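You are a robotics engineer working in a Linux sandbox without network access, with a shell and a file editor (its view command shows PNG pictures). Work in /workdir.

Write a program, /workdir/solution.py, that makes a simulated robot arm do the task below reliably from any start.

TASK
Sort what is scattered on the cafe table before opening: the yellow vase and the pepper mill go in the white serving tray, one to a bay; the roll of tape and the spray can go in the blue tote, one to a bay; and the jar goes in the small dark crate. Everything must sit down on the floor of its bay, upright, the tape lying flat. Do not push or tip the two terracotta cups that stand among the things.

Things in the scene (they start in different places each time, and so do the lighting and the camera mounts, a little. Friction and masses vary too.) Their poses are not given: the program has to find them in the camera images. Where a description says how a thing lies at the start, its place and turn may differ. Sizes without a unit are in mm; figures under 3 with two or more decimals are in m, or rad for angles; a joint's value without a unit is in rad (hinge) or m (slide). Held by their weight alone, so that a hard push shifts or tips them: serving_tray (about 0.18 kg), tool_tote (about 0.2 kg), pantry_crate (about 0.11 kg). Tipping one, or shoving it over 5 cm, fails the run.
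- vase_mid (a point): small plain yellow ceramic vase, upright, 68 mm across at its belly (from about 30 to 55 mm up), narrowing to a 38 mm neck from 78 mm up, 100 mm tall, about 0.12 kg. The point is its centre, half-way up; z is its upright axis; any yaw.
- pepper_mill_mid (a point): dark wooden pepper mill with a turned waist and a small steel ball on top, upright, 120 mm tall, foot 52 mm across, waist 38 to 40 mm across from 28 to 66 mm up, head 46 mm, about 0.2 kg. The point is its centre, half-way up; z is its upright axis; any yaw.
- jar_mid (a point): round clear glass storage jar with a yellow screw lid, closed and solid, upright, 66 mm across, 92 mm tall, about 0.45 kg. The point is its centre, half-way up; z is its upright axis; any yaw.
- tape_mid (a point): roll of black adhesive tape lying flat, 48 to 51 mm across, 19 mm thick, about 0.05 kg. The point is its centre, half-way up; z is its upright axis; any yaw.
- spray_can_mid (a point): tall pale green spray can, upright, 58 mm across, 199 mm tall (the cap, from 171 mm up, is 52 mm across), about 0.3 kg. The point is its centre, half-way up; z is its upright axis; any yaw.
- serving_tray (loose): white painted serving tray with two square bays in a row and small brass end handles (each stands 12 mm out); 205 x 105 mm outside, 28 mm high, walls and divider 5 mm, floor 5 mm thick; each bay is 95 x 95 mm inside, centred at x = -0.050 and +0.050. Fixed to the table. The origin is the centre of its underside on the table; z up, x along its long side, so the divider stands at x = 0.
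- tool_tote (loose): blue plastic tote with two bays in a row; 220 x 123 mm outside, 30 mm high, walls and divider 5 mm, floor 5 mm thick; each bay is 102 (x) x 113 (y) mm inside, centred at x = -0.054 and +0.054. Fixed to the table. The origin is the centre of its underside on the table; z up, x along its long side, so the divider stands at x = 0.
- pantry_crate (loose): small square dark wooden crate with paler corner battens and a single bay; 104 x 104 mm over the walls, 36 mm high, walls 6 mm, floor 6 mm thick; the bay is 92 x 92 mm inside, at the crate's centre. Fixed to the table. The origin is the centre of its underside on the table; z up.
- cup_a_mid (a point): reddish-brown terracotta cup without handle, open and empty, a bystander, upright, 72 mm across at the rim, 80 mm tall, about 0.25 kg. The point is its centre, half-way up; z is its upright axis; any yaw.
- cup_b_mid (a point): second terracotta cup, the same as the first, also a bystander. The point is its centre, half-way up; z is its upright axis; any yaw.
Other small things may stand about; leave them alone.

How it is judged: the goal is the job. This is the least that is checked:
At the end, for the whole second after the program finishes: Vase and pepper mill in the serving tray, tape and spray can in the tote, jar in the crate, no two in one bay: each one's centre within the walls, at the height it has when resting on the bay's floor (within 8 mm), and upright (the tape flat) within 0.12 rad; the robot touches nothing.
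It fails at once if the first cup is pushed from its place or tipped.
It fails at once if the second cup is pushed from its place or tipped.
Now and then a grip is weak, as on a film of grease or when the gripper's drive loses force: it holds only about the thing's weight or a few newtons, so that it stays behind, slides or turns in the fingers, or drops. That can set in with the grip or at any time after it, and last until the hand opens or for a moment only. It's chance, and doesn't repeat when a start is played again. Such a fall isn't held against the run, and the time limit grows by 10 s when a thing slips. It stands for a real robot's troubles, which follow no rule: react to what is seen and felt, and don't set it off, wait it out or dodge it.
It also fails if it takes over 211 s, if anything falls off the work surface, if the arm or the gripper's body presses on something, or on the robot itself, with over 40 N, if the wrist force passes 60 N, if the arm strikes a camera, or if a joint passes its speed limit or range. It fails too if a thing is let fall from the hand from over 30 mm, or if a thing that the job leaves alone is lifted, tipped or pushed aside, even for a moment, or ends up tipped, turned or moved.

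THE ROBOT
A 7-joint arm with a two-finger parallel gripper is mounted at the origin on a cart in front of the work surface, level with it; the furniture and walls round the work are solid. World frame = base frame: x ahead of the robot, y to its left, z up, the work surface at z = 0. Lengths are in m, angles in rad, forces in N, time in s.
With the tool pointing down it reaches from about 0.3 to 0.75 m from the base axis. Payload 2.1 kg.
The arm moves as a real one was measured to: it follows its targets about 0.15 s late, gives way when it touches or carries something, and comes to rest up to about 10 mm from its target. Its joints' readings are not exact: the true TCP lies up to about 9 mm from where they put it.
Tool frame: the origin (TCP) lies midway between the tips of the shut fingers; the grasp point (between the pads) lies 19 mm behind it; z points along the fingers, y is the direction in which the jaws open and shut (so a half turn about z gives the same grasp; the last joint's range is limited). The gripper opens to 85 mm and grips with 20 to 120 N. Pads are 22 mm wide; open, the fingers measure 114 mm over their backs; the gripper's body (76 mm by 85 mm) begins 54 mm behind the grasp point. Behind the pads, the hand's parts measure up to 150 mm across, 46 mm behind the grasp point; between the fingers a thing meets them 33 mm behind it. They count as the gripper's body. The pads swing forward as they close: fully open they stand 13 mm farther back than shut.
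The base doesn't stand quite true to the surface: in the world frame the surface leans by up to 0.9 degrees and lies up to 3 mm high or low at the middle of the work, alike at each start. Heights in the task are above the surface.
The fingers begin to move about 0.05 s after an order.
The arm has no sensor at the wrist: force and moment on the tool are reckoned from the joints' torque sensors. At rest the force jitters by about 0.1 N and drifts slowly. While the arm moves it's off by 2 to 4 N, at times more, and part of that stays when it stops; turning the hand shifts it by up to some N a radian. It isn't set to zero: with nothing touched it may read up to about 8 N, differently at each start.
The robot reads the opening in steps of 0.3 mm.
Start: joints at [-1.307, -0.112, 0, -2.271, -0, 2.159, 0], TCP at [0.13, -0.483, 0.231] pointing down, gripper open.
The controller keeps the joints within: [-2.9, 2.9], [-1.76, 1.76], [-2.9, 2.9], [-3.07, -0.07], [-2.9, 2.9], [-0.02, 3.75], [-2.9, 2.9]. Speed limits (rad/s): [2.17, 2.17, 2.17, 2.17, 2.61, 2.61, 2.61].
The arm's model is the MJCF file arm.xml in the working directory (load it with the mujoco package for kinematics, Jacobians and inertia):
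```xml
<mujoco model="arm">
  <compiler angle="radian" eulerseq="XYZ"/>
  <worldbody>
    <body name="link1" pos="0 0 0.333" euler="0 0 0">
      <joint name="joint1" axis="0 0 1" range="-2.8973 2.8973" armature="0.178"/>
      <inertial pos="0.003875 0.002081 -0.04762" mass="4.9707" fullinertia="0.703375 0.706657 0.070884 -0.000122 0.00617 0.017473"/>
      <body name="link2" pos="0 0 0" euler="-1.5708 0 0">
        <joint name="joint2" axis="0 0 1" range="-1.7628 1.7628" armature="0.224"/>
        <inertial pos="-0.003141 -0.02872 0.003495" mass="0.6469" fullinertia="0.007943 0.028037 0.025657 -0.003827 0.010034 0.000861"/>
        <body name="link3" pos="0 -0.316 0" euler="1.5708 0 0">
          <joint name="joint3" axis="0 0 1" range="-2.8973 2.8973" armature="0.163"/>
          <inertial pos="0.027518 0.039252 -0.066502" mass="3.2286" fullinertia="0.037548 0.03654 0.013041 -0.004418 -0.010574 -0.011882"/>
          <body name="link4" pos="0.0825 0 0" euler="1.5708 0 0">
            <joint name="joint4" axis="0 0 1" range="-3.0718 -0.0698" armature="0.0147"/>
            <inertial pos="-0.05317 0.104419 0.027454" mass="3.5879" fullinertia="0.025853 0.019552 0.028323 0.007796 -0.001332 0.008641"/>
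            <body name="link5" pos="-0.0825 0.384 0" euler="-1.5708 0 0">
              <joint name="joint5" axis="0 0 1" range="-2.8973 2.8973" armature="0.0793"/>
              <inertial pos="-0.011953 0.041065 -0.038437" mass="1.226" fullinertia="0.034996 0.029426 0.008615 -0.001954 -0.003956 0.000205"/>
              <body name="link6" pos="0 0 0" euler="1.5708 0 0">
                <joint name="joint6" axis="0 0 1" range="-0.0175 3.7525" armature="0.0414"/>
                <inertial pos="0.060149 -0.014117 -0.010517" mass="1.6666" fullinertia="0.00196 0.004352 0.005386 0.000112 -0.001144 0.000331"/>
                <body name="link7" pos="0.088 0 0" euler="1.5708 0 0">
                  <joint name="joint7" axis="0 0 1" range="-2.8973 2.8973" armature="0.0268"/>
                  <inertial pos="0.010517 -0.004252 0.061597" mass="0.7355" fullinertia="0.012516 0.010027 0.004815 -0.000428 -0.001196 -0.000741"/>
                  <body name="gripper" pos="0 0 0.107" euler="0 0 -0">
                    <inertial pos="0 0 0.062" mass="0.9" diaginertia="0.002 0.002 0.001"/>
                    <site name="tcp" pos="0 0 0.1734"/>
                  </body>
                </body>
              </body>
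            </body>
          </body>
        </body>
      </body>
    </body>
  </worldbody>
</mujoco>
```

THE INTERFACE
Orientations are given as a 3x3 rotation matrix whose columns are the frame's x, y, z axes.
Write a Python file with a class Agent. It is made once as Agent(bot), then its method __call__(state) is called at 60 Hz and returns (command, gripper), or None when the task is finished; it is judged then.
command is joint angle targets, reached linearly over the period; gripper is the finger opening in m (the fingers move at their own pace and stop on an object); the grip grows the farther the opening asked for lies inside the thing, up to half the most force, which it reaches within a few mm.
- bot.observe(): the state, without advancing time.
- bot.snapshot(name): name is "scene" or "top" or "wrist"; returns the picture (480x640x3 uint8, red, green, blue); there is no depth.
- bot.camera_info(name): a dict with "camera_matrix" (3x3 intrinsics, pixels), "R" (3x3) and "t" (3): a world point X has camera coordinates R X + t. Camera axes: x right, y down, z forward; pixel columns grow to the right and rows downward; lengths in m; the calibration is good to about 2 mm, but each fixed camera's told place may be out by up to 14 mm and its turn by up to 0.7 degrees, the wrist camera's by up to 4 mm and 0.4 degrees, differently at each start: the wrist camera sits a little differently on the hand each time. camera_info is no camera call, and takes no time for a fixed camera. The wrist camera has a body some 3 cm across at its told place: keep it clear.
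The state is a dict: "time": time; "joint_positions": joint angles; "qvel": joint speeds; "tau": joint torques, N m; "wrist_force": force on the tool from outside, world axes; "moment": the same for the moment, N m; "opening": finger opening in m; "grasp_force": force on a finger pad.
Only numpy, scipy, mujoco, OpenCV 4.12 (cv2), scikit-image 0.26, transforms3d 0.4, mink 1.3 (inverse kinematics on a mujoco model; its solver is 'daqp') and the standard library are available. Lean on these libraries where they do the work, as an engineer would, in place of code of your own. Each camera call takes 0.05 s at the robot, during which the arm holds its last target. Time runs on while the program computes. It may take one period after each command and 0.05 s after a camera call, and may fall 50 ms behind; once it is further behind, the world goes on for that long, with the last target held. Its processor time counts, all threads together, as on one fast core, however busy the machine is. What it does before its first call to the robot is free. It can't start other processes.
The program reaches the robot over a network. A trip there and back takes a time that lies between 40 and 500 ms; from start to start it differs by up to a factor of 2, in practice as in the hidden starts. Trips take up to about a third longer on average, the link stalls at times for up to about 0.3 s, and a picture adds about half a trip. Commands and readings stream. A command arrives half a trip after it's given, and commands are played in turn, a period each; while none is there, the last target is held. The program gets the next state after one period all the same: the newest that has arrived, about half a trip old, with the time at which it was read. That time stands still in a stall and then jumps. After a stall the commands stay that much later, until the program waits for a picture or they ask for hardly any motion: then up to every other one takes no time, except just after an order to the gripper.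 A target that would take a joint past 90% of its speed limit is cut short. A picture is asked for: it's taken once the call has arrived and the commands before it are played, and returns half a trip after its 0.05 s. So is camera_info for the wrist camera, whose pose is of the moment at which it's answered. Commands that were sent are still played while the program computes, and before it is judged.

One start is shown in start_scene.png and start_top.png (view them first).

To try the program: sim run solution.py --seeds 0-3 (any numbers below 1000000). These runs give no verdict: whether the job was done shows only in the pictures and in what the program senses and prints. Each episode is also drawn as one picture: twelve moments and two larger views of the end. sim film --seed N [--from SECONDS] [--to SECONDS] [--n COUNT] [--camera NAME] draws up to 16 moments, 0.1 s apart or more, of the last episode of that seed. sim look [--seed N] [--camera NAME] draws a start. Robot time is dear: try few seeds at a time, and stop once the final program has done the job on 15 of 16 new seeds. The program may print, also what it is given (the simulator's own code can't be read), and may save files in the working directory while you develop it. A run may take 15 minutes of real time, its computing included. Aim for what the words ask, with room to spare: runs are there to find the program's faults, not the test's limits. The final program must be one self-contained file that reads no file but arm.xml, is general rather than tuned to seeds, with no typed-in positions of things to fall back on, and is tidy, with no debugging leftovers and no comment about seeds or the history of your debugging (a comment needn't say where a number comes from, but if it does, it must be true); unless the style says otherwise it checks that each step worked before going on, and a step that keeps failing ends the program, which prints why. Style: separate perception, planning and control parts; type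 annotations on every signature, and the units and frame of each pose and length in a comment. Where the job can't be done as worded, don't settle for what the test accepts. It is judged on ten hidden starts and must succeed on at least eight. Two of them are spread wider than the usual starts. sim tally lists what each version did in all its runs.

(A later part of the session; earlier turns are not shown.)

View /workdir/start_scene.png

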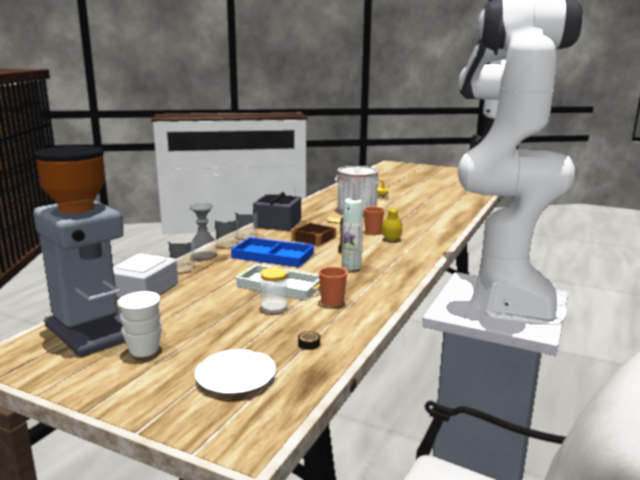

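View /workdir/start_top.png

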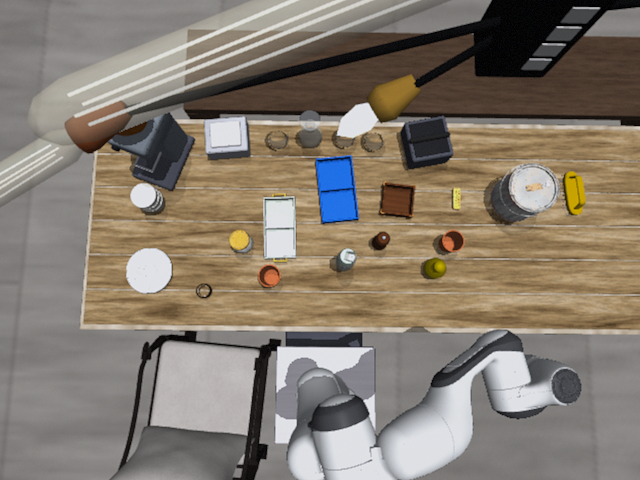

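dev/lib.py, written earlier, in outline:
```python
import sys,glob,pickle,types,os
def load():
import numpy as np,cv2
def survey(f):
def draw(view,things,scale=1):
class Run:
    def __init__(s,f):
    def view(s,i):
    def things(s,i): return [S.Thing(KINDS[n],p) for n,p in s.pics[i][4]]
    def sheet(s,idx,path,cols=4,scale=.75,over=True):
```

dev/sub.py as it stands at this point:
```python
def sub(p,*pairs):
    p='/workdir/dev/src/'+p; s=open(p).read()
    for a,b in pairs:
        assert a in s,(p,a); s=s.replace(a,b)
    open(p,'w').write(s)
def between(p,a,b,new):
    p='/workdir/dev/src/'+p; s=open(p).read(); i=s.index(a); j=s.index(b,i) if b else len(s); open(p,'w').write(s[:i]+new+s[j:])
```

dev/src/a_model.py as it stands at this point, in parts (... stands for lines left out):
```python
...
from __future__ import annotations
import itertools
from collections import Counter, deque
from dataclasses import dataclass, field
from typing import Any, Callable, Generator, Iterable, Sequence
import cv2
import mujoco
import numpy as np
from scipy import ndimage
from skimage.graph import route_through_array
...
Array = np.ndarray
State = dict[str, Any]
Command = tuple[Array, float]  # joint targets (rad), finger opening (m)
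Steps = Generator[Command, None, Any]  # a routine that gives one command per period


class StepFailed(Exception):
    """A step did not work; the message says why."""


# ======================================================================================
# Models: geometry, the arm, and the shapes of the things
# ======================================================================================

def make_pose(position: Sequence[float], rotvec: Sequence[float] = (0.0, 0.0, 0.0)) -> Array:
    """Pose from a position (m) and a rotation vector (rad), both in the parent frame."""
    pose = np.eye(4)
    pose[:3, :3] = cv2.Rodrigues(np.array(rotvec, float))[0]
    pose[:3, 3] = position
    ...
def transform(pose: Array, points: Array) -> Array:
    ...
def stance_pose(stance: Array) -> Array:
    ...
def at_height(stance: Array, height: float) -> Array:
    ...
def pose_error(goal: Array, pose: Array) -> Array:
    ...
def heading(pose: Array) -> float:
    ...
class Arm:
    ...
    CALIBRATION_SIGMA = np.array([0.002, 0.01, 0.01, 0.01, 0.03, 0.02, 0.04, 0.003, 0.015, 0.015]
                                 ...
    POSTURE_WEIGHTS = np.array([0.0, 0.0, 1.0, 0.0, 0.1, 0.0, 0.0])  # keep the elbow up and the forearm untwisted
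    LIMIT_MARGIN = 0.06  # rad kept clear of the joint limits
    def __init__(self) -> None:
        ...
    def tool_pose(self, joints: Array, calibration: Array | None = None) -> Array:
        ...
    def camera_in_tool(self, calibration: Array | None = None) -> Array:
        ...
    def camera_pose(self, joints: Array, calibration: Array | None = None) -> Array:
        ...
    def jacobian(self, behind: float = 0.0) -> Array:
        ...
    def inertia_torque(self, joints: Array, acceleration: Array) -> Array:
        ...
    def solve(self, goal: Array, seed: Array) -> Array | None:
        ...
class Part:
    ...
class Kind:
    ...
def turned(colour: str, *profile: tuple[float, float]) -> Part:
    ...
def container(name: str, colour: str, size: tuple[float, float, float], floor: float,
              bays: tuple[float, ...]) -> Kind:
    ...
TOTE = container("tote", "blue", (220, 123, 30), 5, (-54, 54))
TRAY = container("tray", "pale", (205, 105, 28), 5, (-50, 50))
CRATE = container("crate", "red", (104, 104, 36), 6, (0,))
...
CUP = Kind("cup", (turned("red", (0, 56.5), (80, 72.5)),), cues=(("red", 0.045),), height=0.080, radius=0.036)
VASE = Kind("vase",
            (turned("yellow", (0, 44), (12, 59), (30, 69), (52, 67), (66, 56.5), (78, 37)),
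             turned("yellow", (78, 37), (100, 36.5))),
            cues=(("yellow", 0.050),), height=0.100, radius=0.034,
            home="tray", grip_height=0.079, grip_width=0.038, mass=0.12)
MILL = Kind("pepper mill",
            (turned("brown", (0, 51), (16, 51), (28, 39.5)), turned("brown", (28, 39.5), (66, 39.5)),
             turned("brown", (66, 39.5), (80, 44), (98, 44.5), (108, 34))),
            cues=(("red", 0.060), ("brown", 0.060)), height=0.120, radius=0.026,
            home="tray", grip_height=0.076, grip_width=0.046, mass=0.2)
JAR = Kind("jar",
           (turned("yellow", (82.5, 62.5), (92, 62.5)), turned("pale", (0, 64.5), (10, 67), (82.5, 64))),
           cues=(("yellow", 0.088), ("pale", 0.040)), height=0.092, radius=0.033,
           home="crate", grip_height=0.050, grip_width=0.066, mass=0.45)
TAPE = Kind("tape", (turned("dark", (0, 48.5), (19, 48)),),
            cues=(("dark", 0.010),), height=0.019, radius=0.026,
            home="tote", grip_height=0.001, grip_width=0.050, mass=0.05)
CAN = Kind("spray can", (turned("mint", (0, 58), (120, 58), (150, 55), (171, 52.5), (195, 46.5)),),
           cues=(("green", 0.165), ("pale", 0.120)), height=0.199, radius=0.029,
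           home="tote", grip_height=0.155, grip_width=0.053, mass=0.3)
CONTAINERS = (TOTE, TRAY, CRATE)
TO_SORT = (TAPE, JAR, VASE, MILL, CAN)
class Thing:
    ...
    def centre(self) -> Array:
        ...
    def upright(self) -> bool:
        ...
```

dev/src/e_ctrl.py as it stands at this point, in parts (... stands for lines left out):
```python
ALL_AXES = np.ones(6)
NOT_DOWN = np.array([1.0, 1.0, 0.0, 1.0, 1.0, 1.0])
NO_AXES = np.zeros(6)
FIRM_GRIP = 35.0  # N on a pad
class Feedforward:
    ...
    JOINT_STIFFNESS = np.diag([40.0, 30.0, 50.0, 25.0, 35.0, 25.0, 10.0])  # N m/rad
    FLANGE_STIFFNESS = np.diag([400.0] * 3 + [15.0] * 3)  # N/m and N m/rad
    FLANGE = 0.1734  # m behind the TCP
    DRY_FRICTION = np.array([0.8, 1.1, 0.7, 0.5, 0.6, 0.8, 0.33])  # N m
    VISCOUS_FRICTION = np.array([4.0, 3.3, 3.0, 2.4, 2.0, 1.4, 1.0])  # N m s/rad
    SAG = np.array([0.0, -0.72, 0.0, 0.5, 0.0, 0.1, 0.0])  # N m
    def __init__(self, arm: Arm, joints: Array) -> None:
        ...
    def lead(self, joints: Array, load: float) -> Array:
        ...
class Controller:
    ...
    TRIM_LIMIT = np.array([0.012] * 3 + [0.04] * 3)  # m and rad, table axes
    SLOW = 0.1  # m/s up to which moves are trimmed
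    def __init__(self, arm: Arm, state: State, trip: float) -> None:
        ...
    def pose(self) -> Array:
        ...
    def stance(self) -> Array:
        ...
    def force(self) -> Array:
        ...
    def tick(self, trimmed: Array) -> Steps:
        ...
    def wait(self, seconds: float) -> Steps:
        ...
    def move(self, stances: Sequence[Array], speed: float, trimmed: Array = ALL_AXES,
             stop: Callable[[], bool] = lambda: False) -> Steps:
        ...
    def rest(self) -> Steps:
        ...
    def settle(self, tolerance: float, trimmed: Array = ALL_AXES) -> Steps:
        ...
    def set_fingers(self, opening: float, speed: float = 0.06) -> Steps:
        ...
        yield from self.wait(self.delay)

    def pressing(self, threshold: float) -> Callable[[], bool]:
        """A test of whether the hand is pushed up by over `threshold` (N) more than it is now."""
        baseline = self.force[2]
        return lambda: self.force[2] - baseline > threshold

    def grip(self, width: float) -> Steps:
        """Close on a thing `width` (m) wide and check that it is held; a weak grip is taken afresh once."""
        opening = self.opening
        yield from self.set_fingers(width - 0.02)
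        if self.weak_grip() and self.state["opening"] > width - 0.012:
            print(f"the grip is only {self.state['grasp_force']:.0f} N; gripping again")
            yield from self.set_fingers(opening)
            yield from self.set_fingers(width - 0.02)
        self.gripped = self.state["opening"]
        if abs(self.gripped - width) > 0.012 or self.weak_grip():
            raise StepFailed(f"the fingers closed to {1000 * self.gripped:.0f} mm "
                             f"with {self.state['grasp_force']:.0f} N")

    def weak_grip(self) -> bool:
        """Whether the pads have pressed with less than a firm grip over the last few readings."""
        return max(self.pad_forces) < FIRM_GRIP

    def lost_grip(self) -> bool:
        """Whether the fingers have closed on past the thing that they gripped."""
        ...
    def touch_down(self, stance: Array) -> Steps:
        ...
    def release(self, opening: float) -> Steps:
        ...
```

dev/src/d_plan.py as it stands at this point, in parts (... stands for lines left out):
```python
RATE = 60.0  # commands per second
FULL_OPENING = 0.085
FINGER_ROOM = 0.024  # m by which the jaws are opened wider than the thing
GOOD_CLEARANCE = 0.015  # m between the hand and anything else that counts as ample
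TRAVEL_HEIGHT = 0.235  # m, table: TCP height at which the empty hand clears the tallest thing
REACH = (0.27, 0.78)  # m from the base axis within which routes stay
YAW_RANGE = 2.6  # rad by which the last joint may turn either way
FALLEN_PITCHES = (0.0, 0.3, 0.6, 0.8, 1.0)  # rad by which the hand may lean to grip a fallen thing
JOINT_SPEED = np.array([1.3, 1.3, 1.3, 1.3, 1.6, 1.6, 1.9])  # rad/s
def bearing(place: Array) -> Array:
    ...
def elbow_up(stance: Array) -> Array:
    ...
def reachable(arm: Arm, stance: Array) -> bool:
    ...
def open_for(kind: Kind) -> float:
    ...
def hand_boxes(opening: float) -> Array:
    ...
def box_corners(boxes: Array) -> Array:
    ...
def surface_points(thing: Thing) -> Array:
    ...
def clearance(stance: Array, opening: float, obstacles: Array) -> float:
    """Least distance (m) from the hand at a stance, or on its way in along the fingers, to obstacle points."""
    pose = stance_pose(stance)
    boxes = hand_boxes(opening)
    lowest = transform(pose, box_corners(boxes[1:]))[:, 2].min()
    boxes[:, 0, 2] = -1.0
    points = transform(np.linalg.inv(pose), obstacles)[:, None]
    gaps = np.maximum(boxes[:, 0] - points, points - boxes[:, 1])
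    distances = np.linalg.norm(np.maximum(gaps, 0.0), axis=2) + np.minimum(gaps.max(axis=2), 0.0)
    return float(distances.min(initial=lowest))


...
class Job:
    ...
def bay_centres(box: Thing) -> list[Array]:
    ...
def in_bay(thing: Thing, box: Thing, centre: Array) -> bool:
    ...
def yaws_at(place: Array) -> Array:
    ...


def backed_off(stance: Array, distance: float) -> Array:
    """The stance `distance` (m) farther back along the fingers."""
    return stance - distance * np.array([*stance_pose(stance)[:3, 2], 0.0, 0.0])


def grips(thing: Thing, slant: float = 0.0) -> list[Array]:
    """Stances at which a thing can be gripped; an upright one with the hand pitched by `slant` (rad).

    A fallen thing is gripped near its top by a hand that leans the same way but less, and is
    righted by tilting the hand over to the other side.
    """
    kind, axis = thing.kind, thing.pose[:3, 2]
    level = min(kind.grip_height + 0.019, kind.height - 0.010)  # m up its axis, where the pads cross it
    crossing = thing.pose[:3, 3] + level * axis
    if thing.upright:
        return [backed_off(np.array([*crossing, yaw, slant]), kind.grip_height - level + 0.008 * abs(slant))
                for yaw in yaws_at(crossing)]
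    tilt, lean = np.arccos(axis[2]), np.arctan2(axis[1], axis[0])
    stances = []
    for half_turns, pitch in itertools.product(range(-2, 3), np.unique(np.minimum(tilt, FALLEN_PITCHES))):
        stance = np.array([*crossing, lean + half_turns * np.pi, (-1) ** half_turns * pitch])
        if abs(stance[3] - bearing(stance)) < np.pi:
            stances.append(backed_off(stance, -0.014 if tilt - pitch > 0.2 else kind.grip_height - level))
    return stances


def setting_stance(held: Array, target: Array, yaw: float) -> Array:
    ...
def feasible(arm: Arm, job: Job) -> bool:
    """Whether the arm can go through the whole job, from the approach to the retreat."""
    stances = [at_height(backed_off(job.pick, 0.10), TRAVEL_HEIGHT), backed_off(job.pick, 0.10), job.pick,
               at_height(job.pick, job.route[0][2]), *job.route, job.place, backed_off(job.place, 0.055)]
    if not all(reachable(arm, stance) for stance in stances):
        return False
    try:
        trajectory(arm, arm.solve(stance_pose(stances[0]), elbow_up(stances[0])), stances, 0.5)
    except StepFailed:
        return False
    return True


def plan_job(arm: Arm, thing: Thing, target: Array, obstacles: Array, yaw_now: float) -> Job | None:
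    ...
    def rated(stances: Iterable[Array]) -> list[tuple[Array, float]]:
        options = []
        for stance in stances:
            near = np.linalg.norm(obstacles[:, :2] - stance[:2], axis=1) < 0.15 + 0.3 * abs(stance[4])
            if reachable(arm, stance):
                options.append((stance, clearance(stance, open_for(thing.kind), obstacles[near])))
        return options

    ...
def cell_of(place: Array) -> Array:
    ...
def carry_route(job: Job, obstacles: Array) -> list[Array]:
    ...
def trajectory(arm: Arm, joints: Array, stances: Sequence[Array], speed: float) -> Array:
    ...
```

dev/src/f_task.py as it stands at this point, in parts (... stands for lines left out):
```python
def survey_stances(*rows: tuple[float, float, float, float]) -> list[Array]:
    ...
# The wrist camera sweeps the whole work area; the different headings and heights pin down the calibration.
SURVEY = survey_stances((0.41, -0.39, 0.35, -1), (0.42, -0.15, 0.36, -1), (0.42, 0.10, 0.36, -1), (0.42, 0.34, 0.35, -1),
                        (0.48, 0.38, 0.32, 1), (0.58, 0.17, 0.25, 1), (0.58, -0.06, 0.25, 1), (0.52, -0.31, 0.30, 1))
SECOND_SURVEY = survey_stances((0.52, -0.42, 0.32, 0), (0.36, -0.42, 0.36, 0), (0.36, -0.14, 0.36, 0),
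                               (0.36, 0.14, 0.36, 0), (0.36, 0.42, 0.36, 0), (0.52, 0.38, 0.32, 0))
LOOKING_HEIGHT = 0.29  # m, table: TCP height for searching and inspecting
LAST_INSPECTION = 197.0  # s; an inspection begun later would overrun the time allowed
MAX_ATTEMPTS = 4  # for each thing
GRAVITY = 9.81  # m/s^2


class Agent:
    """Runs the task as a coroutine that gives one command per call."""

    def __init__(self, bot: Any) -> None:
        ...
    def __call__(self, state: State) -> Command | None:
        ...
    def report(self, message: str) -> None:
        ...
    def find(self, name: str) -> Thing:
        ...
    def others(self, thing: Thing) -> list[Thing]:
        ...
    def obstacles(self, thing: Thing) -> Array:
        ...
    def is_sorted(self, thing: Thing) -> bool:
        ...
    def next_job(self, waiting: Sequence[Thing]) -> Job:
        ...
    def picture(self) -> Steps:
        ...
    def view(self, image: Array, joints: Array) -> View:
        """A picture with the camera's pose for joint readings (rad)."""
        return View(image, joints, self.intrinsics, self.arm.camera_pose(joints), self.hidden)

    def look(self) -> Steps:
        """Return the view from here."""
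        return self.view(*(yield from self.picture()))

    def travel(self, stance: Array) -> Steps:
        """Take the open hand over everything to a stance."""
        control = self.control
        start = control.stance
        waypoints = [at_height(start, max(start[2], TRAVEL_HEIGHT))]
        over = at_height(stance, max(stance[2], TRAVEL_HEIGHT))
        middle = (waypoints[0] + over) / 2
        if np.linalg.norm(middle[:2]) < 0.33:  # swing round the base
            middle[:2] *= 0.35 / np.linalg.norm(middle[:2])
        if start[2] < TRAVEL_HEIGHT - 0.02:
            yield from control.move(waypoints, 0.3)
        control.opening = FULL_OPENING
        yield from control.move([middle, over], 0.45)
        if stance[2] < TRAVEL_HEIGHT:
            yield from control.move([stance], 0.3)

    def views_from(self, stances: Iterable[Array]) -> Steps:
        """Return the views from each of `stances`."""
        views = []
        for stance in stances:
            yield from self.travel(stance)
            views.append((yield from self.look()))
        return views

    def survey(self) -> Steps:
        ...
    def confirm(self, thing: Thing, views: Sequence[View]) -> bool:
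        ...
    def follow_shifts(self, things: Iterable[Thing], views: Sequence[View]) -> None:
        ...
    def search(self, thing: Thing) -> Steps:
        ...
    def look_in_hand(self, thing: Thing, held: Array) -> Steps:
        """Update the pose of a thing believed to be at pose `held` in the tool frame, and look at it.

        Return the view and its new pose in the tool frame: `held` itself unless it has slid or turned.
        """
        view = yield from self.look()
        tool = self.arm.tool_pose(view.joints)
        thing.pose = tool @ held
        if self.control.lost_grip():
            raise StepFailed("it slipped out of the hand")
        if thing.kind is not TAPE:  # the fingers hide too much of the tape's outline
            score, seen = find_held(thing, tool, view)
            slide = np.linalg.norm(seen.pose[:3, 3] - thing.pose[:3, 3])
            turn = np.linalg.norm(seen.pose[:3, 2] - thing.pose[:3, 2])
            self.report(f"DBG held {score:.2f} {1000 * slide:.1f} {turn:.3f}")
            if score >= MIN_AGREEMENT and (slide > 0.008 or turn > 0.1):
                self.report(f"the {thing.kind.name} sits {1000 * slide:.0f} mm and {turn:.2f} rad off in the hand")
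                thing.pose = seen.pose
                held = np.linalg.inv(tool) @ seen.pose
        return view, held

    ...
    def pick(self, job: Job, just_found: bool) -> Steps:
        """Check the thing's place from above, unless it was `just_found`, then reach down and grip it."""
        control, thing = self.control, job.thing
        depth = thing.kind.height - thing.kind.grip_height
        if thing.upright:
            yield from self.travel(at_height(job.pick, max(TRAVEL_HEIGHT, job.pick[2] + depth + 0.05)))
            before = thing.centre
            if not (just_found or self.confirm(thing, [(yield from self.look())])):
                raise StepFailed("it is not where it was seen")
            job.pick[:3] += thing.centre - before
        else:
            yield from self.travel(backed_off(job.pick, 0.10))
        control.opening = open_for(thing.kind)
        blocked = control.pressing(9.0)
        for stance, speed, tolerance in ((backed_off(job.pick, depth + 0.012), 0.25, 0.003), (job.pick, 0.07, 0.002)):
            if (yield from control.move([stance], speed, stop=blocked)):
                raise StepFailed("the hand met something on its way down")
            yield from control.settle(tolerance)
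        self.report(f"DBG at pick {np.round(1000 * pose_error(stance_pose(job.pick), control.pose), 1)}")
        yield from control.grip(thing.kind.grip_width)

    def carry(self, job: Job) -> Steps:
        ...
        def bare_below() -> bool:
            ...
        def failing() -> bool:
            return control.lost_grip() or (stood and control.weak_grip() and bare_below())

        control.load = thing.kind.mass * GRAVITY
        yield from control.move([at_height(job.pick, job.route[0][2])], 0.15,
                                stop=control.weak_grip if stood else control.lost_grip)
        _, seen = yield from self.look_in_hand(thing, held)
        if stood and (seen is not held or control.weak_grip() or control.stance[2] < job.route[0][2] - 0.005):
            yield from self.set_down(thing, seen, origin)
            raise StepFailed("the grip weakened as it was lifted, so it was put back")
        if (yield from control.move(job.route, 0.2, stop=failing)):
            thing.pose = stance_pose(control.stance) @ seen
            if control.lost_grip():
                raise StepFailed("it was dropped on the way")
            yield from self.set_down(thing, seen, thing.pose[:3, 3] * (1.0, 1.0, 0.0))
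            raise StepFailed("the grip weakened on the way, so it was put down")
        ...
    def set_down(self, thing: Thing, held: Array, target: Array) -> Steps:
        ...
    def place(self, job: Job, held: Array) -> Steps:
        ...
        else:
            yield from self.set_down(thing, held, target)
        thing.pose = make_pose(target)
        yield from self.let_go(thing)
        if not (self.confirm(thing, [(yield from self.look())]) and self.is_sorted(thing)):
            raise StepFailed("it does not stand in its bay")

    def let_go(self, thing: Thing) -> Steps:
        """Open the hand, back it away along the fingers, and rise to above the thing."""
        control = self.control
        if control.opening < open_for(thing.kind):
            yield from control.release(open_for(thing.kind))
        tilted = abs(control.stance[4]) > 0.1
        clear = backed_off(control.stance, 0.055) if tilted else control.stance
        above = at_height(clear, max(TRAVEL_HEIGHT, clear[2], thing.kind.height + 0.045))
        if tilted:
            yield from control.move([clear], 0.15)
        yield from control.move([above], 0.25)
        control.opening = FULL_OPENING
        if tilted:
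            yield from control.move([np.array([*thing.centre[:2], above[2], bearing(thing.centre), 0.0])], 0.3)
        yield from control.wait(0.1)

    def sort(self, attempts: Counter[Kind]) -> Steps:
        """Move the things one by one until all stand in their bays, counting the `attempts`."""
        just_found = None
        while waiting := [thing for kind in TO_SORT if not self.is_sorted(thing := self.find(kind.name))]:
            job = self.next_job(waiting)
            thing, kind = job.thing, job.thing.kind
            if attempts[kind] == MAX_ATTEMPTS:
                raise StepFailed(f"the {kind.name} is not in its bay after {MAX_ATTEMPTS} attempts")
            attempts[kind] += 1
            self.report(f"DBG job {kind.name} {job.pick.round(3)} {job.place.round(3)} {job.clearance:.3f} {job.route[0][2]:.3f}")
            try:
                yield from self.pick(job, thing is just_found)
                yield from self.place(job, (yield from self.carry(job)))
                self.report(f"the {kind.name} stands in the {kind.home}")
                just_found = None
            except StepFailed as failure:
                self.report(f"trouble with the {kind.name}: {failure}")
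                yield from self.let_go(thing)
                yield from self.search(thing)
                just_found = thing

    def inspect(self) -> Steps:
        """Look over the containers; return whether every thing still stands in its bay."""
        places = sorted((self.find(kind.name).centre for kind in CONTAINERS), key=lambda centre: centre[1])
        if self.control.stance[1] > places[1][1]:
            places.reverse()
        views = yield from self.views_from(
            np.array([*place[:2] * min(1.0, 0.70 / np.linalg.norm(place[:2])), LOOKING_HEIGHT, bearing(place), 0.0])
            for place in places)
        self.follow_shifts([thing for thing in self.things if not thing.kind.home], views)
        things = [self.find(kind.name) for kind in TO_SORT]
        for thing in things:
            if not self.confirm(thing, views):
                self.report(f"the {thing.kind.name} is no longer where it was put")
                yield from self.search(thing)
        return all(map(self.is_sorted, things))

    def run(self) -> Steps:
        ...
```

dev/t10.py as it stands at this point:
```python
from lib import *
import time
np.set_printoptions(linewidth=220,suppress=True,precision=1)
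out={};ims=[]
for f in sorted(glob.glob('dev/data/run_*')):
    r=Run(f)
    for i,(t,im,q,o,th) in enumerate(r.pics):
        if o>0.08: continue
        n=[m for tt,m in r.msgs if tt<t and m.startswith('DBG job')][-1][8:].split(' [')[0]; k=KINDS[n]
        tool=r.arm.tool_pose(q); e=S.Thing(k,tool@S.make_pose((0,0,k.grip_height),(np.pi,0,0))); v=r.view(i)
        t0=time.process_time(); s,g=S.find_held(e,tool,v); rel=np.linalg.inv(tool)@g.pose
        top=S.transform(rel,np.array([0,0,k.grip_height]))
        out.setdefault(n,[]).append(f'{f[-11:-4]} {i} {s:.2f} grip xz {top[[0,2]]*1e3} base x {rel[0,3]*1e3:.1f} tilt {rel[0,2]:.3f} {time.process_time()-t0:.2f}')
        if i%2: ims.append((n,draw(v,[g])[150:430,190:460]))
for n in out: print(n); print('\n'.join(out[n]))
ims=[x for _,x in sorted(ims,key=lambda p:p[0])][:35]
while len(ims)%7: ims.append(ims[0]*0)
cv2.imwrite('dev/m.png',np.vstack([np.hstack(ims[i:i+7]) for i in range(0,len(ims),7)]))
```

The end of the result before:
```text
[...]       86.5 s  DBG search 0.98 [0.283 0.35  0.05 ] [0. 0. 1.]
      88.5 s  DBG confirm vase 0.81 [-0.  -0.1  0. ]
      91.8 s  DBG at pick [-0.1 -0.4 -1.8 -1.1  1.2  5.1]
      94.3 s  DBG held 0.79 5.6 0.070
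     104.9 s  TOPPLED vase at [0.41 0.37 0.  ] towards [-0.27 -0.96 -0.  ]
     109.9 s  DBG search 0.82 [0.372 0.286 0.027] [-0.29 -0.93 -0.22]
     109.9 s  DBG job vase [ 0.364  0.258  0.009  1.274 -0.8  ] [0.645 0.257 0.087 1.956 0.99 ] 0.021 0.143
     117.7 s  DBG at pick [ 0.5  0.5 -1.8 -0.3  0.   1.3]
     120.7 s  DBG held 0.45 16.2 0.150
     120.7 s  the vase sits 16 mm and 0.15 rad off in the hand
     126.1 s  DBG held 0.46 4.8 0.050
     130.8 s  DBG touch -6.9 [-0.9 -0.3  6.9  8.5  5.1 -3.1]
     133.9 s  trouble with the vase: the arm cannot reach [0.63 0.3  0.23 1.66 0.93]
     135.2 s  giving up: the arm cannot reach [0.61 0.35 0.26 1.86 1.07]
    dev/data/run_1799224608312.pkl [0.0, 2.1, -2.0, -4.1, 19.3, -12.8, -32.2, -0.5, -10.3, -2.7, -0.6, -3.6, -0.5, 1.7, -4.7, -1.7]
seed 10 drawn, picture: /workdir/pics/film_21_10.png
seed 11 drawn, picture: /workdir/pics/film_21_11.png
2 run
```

```bash
cd /workdir; cat > dev/t14.py <<'EOF'
from lib import *
np.set_printoptions(linewidth=220,suppress=True,precision=3)
r=Run('4608312'); idx=[i for i,p in enumerate(r.pics) if p[3]<0.08]; print(idx); r.sheet(idx+[len(r.pics)-4],'dev/m.png',over=False); r.plot(24,35,'dev/m2.png'); r.plot(71,80,'dev/m3.png')
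a=cv2.imread('dev/m2.png'); b=cv2.imread('dev/m3.png'); cv2.imwrite('dev/m2.png',np.vstack([a[:200],a[800:],b[:200],b[800:]]))
r=Run('4408487'); T=r.things(len(r.pics)-1); A=S.Agent.__new__(S.Agent); A.arm=r.arm; A.things=T; A.clutter=r.clutter
m=A.find('pepper mill'); obs=A.obstacles(m); print([(t.kind.name,t.centre) for t in T])
for g in S.grips(m):
    held=np.linalg.inv(S.stance_pose(g))@m.pose
    print(g,S.reachable(r.arm,g),S.reachable(r.arm,S.backed_off(g,.1)),round(S.clearance(g,.07,obs),3),[max([round(S.clearance(s,.07,obs),3) for y in S.yaws_at(c) if S.reachable(r.arm,s:=S.setting_stance(held,c,y))],default=None) for c in S.bay_centres(A.find('tray'))])
EOF
python dev/t14.py
```

View /workdir/dev/m.png

View /workdir/dev/m2.png

```text
[9, 14, 19, 24, 28, 29]
[('tote', array([ 0.517, -0.162,  0.015])), ('tray', array([0.657, 0.231, 0.014])), ('crate', array([0.588, 0.065, 0.018])), ('cup', array([ 0.346, -0.113,  0.04 ])), ('cup', array([0.527, 0.337, 0.04 ])), ('vase', array([0.438, 0.19 , 0.05 ])), ('jar', array([ 0.627, -0.315,  0.046])), ('pepper mill', array([0.371, 0.057, 0.025])), ('spray can', array([ 0.571, -0.164,  0.105])), ('tape', array([ 0.332, -0.377,  0.009]))]
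[ 0.342  0.076  0.01  -0.593  0.   ] True True 0.039 [-0.019, -0.014]
[ 0.346  0.074  0.01  -0.593 -0.3  ] True False 0.04 [0.04, 0.022]
[ 0.349  0.072  0.012 -0.593 -0.6  ] True False 0.032 [0.056, 0.055]
[ 0.351  0.071  0.014 -0.593 -0.8  ] False False 0.026 [0.056, 0.056]
[ 0.352  0.07   0.016 -0.593 -1.   ] False False 0.006 [0.056, 0.056]
[0.342 0.076 0.01  2.549 0.   ] True True 0.039 [-0.017, -0.02]
[0.346 0.074 0.01  2.549 0.3  ] True False 0.04 [0.013, 0.015]
[0.349 0.072 0.012 2.549 0.6  ] True False 0.032 [0.052, 0.051]
[0.351 0.071 0.014 2.549 0.8  ] True False 0.026 [0.056, 0.056]
[0.352 0.07  0.016 2.549 1.   ] True True 0.02 [0.056, 0.056]
```

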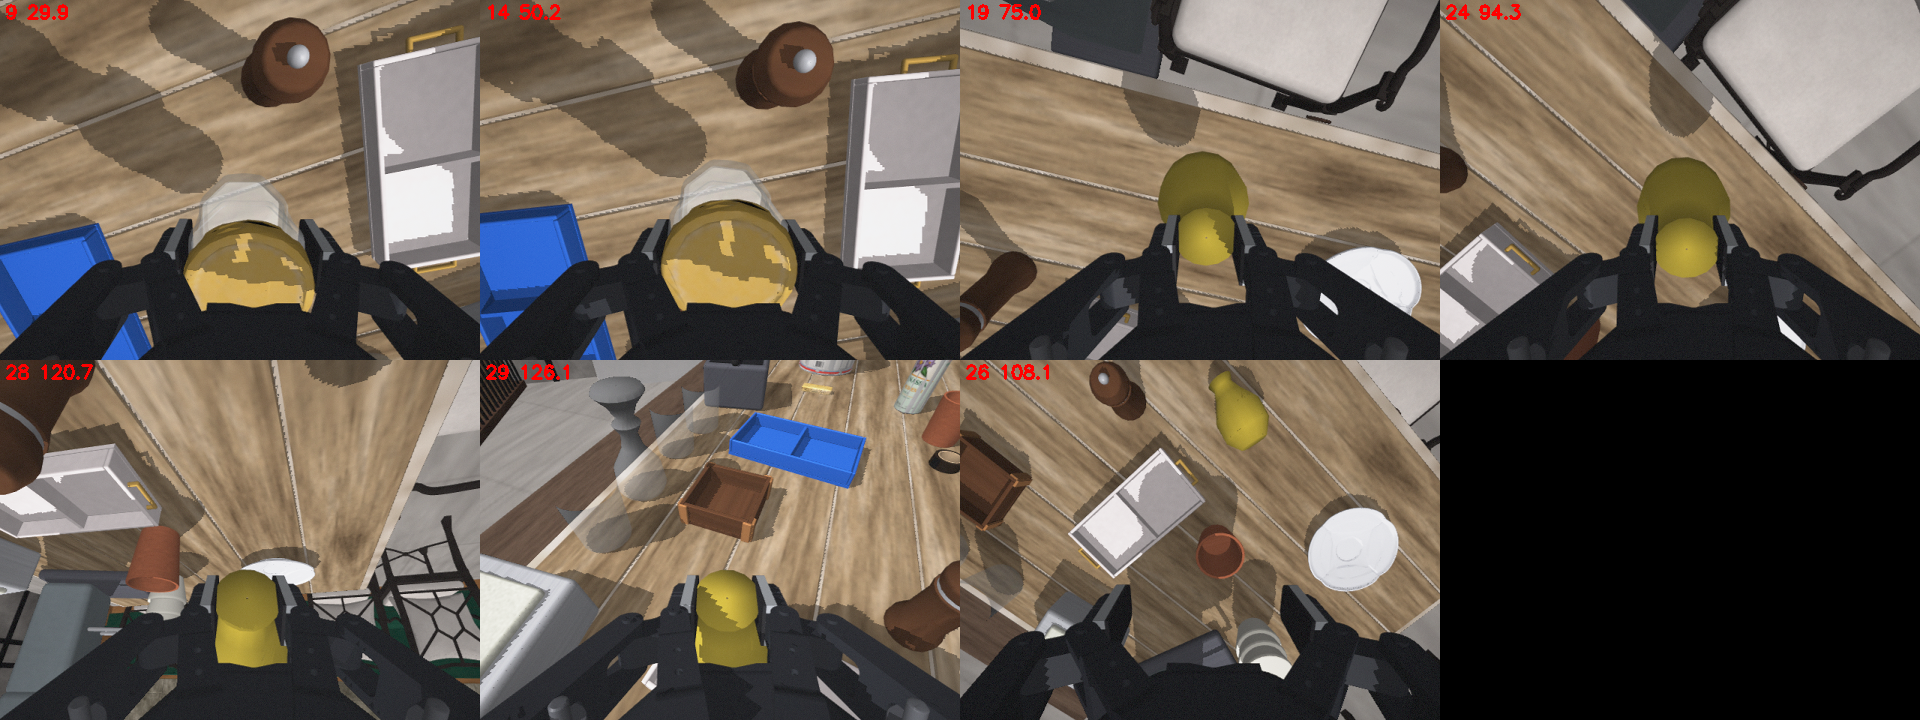

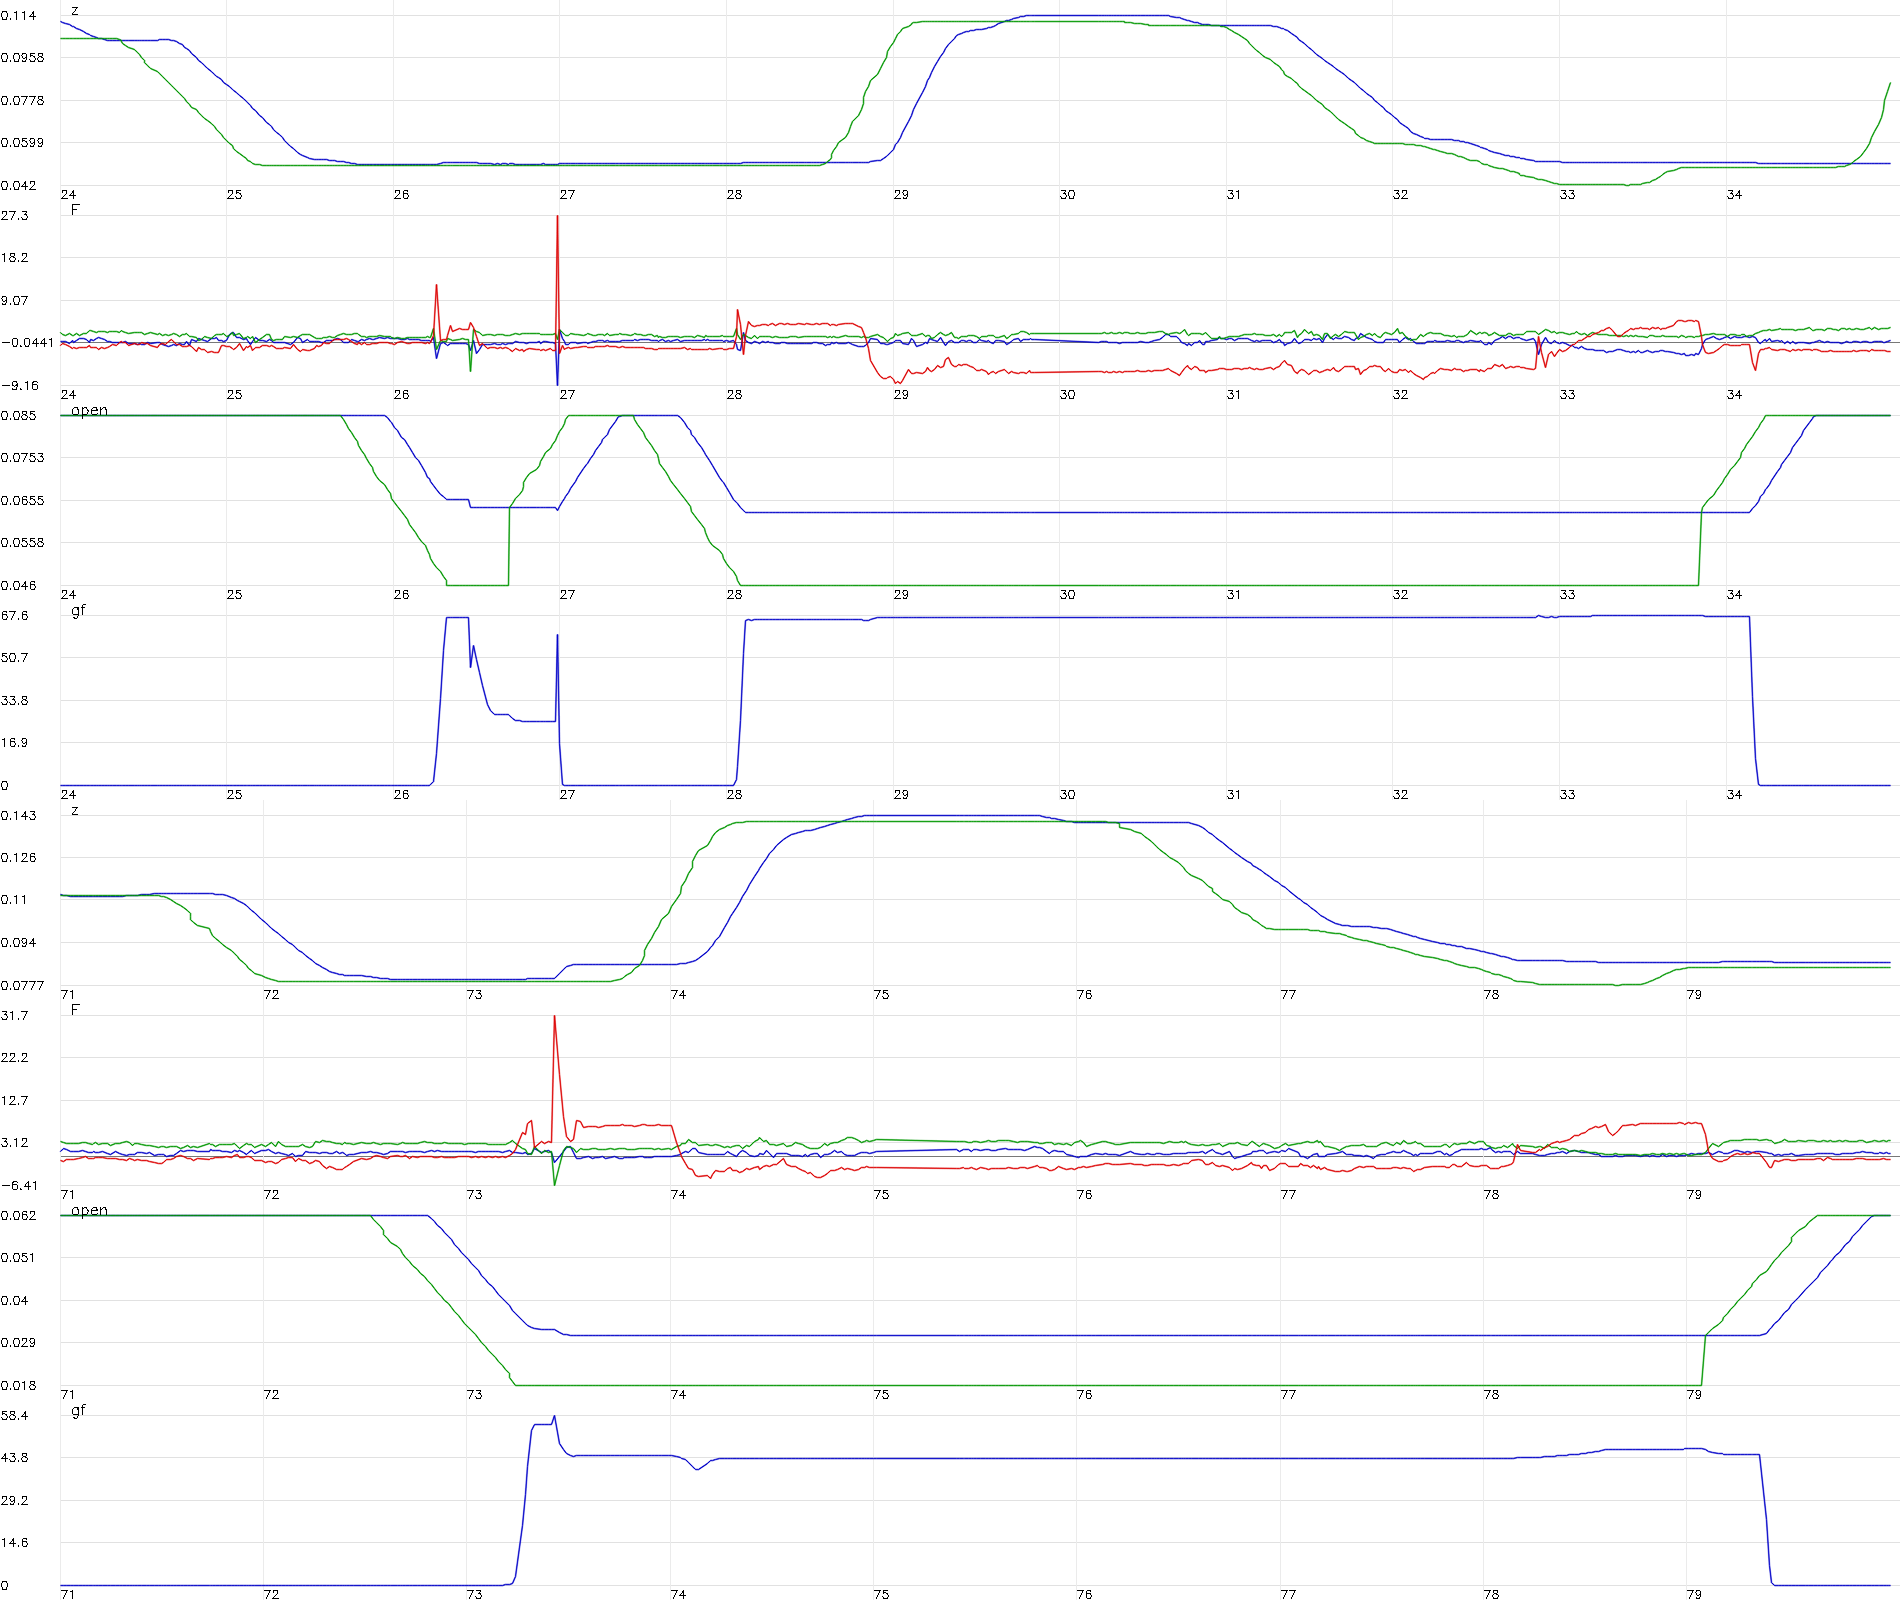

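```bash
cd /workdir/dev; python - <<'EOF'
from sub import *
sub('a_model.py',('''    """A step did not work; the message says why."""
''','''    """A step did not work; the message says why."""


class WeakGrip(StepFailed):
    """The grip was no good, but the thing stands safely under the hand."""
'''))
between('e_ctrl.py','    def grip(self','    def weak_grip','''    def grip(self, width: float) -> Steps:
        """Close on a thing `width` (m) wide and check that it is firmly held."""
        yield from self.set_fingers(width - 0.02)
        self.gripped = self.state["opening"]
        if abs(self.gripped - width) > 0.012:
            raise StepFailed(f"the fingers closed to {1000 * self.gripped:.0f} mm")
        if self.weak_grip():
            raise WeakGrip(f"the grip is only {self.state['grasp_force']:.0f} N")

''')
sub('d_plan.py',
('''    stances = [at_height(backed_off(job.pick, 0.10), TRAVEL_HEIGHT), backed_off(job.pick, 0.10), job.pick,
               at_height(job.pick, job.route[0][2]), *job.route, job.place, backed_off(job.place, 0.055)]
''','''    stances = [*way_up(job.pick)[::-1], job.pick, at_height(job.pick, job.route[0][2]), *job.route,
               job.place, *way_up(job.place)]
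'''),
('''def grips(''','''def way_up(stance: Array) -> list[Array]:
    """Stances that take the open hand straight up from a thing to travel height, untilting it once it is clear."""
    top = np.array([*stance[:2], max(TRAVEL_HEIGHT, stance[2] + 0.09), stance[3], 0.0])
    return [at_height(stance, stance[2] + 0.07), top] if abs(stance[4]) > 0.1 else [top]


def grips('''),
('''            near = np.linalg.norm(obstacles[:, :2] - stance[:2], axis=1) < 0.15 + 0.3 * abs(stance[4])
            if reachable(arm, stance):
                options.append((stance, clearance(stance, open_for(thing.kind), obstacles[near])))
''','''            near = obstacles[np.linalg.norm(obstacles[:, :2] - stance[:2], axis=1) < 0.15 + 0.3 * abs(stance[4])]
            if reachable(arm, stance):
                passed = (stance, np.mean(way_up(stance), axis=0))
                options.append((stance, min(clearance(each, open_for(thing.kind), near) for each in passed)))
'''),
("or on its way in along the fingers, to obstacle points","or anywhere behind it, to obstacle points (m, table)"))
between('f_task.py','    def travel(self','    def views_from','''    def travel(self, stance: Array) -> Steps:
        """Take the open hand over everything from one stance at or above travel height to another."""
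        control = self.control
        middle = (control.stance + stance) / 2
        if np.linalg.norm(middle[:2]) < 0.33:  # swing round the base
            middle[:2] *= 0.35 / np.linalg.norm(middle[:2])
        yield from control.move([middle, stance], 0.45)

''')
between('f_task.py','        depth = thing.kind.height','        self.report(f"DBG at pick','''        yield from self.travel(way_up(job.pick)[-1])
        if thing.upright and not just_found:
            before = thing.centre
            if not self.confirm(thing, [(yield from self.look())]):
                raise StepFailed("it is not where it was seen")
            job.pick[:3] += thing.centre - before
        control.opening = open_for(thing.kind)
        top = surface_points(thing)[:, 2].max()
        if abs(job.pick[4]) > 0.1:
            yield from control.move(way_up(job.pick)[:1], 0.25)
            yield from control.rest()
        blocked = control.pressing(9.0)
        for height, speed, tolerance in ((top + 0.012, 0.25, 0.003), (job.pick[2], 0.07, 0.002)):
            if (yield from control.move([at_height(job.pick, min(height, control.stance[2]))], speed, stop=blocked)):
                raise StepFailed("the hand met something on its way down")
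            yield from control.settle(tolerance)
''')
between('f_task.py','    def let_go','    def sort','''    def let_go(self, thing: Thing) -> Steps:
        """Open the hand and take it up to travel height."""
        control = self.control
        if control.opening < open_for(thing.kind):
            yield from control.release(open_for(thing.kind))
        if control.stance[2] < TRAVEL_HEIGHT - 0.005 or abs(control.stance[4]) > 0.1:
            yield from control.move(way_up(control.stance), 0.25)
        control.opening = FULL_OPENING
        yield from control.wait(0.1)

''')
sub('f_task.py',
('raise StepFailed("the grip weakened as','raise WeakGrip("the grip weakened as'),('raise StepFailed("the grip weakened on','raise WeakGrip("the grip weakened on'),
('''                yield from self.search(thing)
                just_found = thing
''','''                if not isinstance(failure, WeakGrip):
                    yield from self.search(thing)
                    just_found = thing
'''),
('''                just_found = None
            except StepFailed as failure:
''','''                just_found = None
            except StepFailed as failure:
                just_found = None
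'''),
("MAX_ATTEMPTS = 4","MAX_ATTEMPTS = 5"),
("if score >= MIN_AGREEMENT and (slide","if score >= 0.6 and (slide"))
EOF
cat > t15.py <<'EOF'
from lib import *
import time
np.set_printoptions(linewidth=220,suppress=True,precision=2)
rng=np.random.default_rng(0); res=[]; ts=[]
for f in sorted(glob.glob('dev/data/run_*'))[2:]:
    r=Run(f)
    if len(r.pics)<9: continue
    for trial in range(5):
        A=S.Agent.__new__(S.Agent); A.arm=r.arm; A.things=r.things(8); A.clutter=r.clutter
        A.control=S.Controller(r.arm,dict(joint_positions=r.pics[8][2],wrist_force=np.zeros(3)),.15)
        n=rng.integers(1,5)
        for k in S.TO_SORT[:n]:
            t=A.find(k.name); t.pose=S.make_pose(S.bay_centres(A.find(k.home))[int(k is S.MILL)])
        t=A.find(S.TO_SORT[n].name); a=t.centre; b=A.find(t.kind.home).centre; obs=A.obstacles(t); k=t.kind
        for _ in range(200):
            p=a+(b-a)*rng.uniform(0,1)+rng.normal(0,.025,3); p[2]=k.radius
            t.pose=S.make_pose(p,(0,0,rng.uniform(-3.2,3.2)))@S.make_pose((0,0,0),(0,np.pi/2,0))
            sp=S.transform(t.pose,np.outer(np.linspace(0,1,9),(0,0,k.height)))
            if np.linalg.norm(obs[:,None,:2]-sp[None,:,:2],axis=2).min()>k.radius and all(S.rest_height(x,A.things)==0 for x in sp): break
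        else: continue
        out='ok'; t0=time.process_time()
        while not A.is_sorted(t):
            try: j=A.next_job([x for k in S.TO_SORT if not A.is_sorted(x:=A.find(k.name))])
            except S.StepFailed: out='FAIL'; break
            j.thing.pose=S.make_pose(j.target)
        res.append(out); ts.append(time.process_time()-t0)
        if out!='ok' or j.clearance<.004: print(k.name,out,sp[-1],sp[-1]-sp[0],round(j.clearance,3),[S.reachable(r.arm,g) and round(S.clearance(g,S.open_for(k),obs),3) for g in S.grips(t)] if out!='ok' else '')
print(res.count('ok'),len(res),np.mean(ts),max(ts))
EOF
python t15.py
```

```text
vase FAIL [0.57 0.46 0.03] [0.09 0.05 0.  ] 0.09 [0.058, 0.036, False, False, False, False, False, False, False, False]
spray can FAIL [ 0.35 -0.29  0.03] [-0.19  0.06  0.  ] 0.09 [0.053, 0.046, 0.038, 0.031, 0.025, 0.053, 0.046, 0.038, False, False]
vase ok [ 0.48 -0.47  0.03] [ 0.09 -0.04  0.  ] -0.003 
jar FAIL [ 0.59 -0.01  0.03] [0.04 0.08 0.  ] 0.13 [-0.005, -0.006, -0.007, -0.007, -0.007, -0.005, -0.006, -0.007, -0.007, -0.007]
pepper mill FAIL [ 0.76 -0.17  0.03] [ 0.11 -0.05  0.  ] 0.13 [0.016, False, False, False, False, False, False, False, False, False]
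vase FAIL [0.45 0.31 0.03] [-0.04  0.09  0.  ] 0.113 [-0.013, -0.011, -0.012, -0.011, -0.048, -0.013, -0.011, -0.012, -0.011, -0.048]
pepper mill ok [ 0.36 -0.18  0.03] [-0.12 -0.02  0.  ] -0.003 
jar FAIL [0.48 0.09 0.03] [-0.09 -0.    0.  ] 0.081 [0.043, 0.033, False, False, False, False, 0.036, False, False, False]
spray can ok [ 0.38 -0.05  0.03] [-0.19  0.07  0.  ] -0.005 
pepper mill FAIL [0.28 0.   0.03] [-0.11  0.04  0.  ] 0.097 [False, False, False, False, False, False, False, 0.035, False, False]
spray can FAIL [0.15 0.21 0.03] [-0.19 -0.07  0.  ] 0.017 [False, 0.046, False, False, False, False, 0.046, False, False, False]
jar FAIL [0.47 0.32 0.03] [-0.05  0.07  0.  ] 0.13 [-0.0, -0.006, -0.012, -0.015, -0.041, -0.0, -0.006, -0.012, -0.015, -0.041]
vase FAIL [0.63 0.11 0.03] [0.1  0.02 0.  ] 0.127 [False, False, False, False, False, 0.035, 0.034, 0.024, False, False]
spray can FAIL [ 0.18 -0.15  0.03] [-0.13  0.15  0.  ] 0.127 [False, False, False, False, False, False, False, False, False, False]
jar FAIL [0.49 0.1  0.03] [-0.09 -0.02  0.  ] 0.084 [-0.006, -0.019, False, False, False, False, False, False, False, False]
jar FAIL [0.5  0.09 0.03] [-0.09 -0.    0.  ] 0.084 [0.008, -0.013, False, False, False, False, -0.013, False, False, False]
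47 60 1.1055843044999998 3.8859626459999994
```

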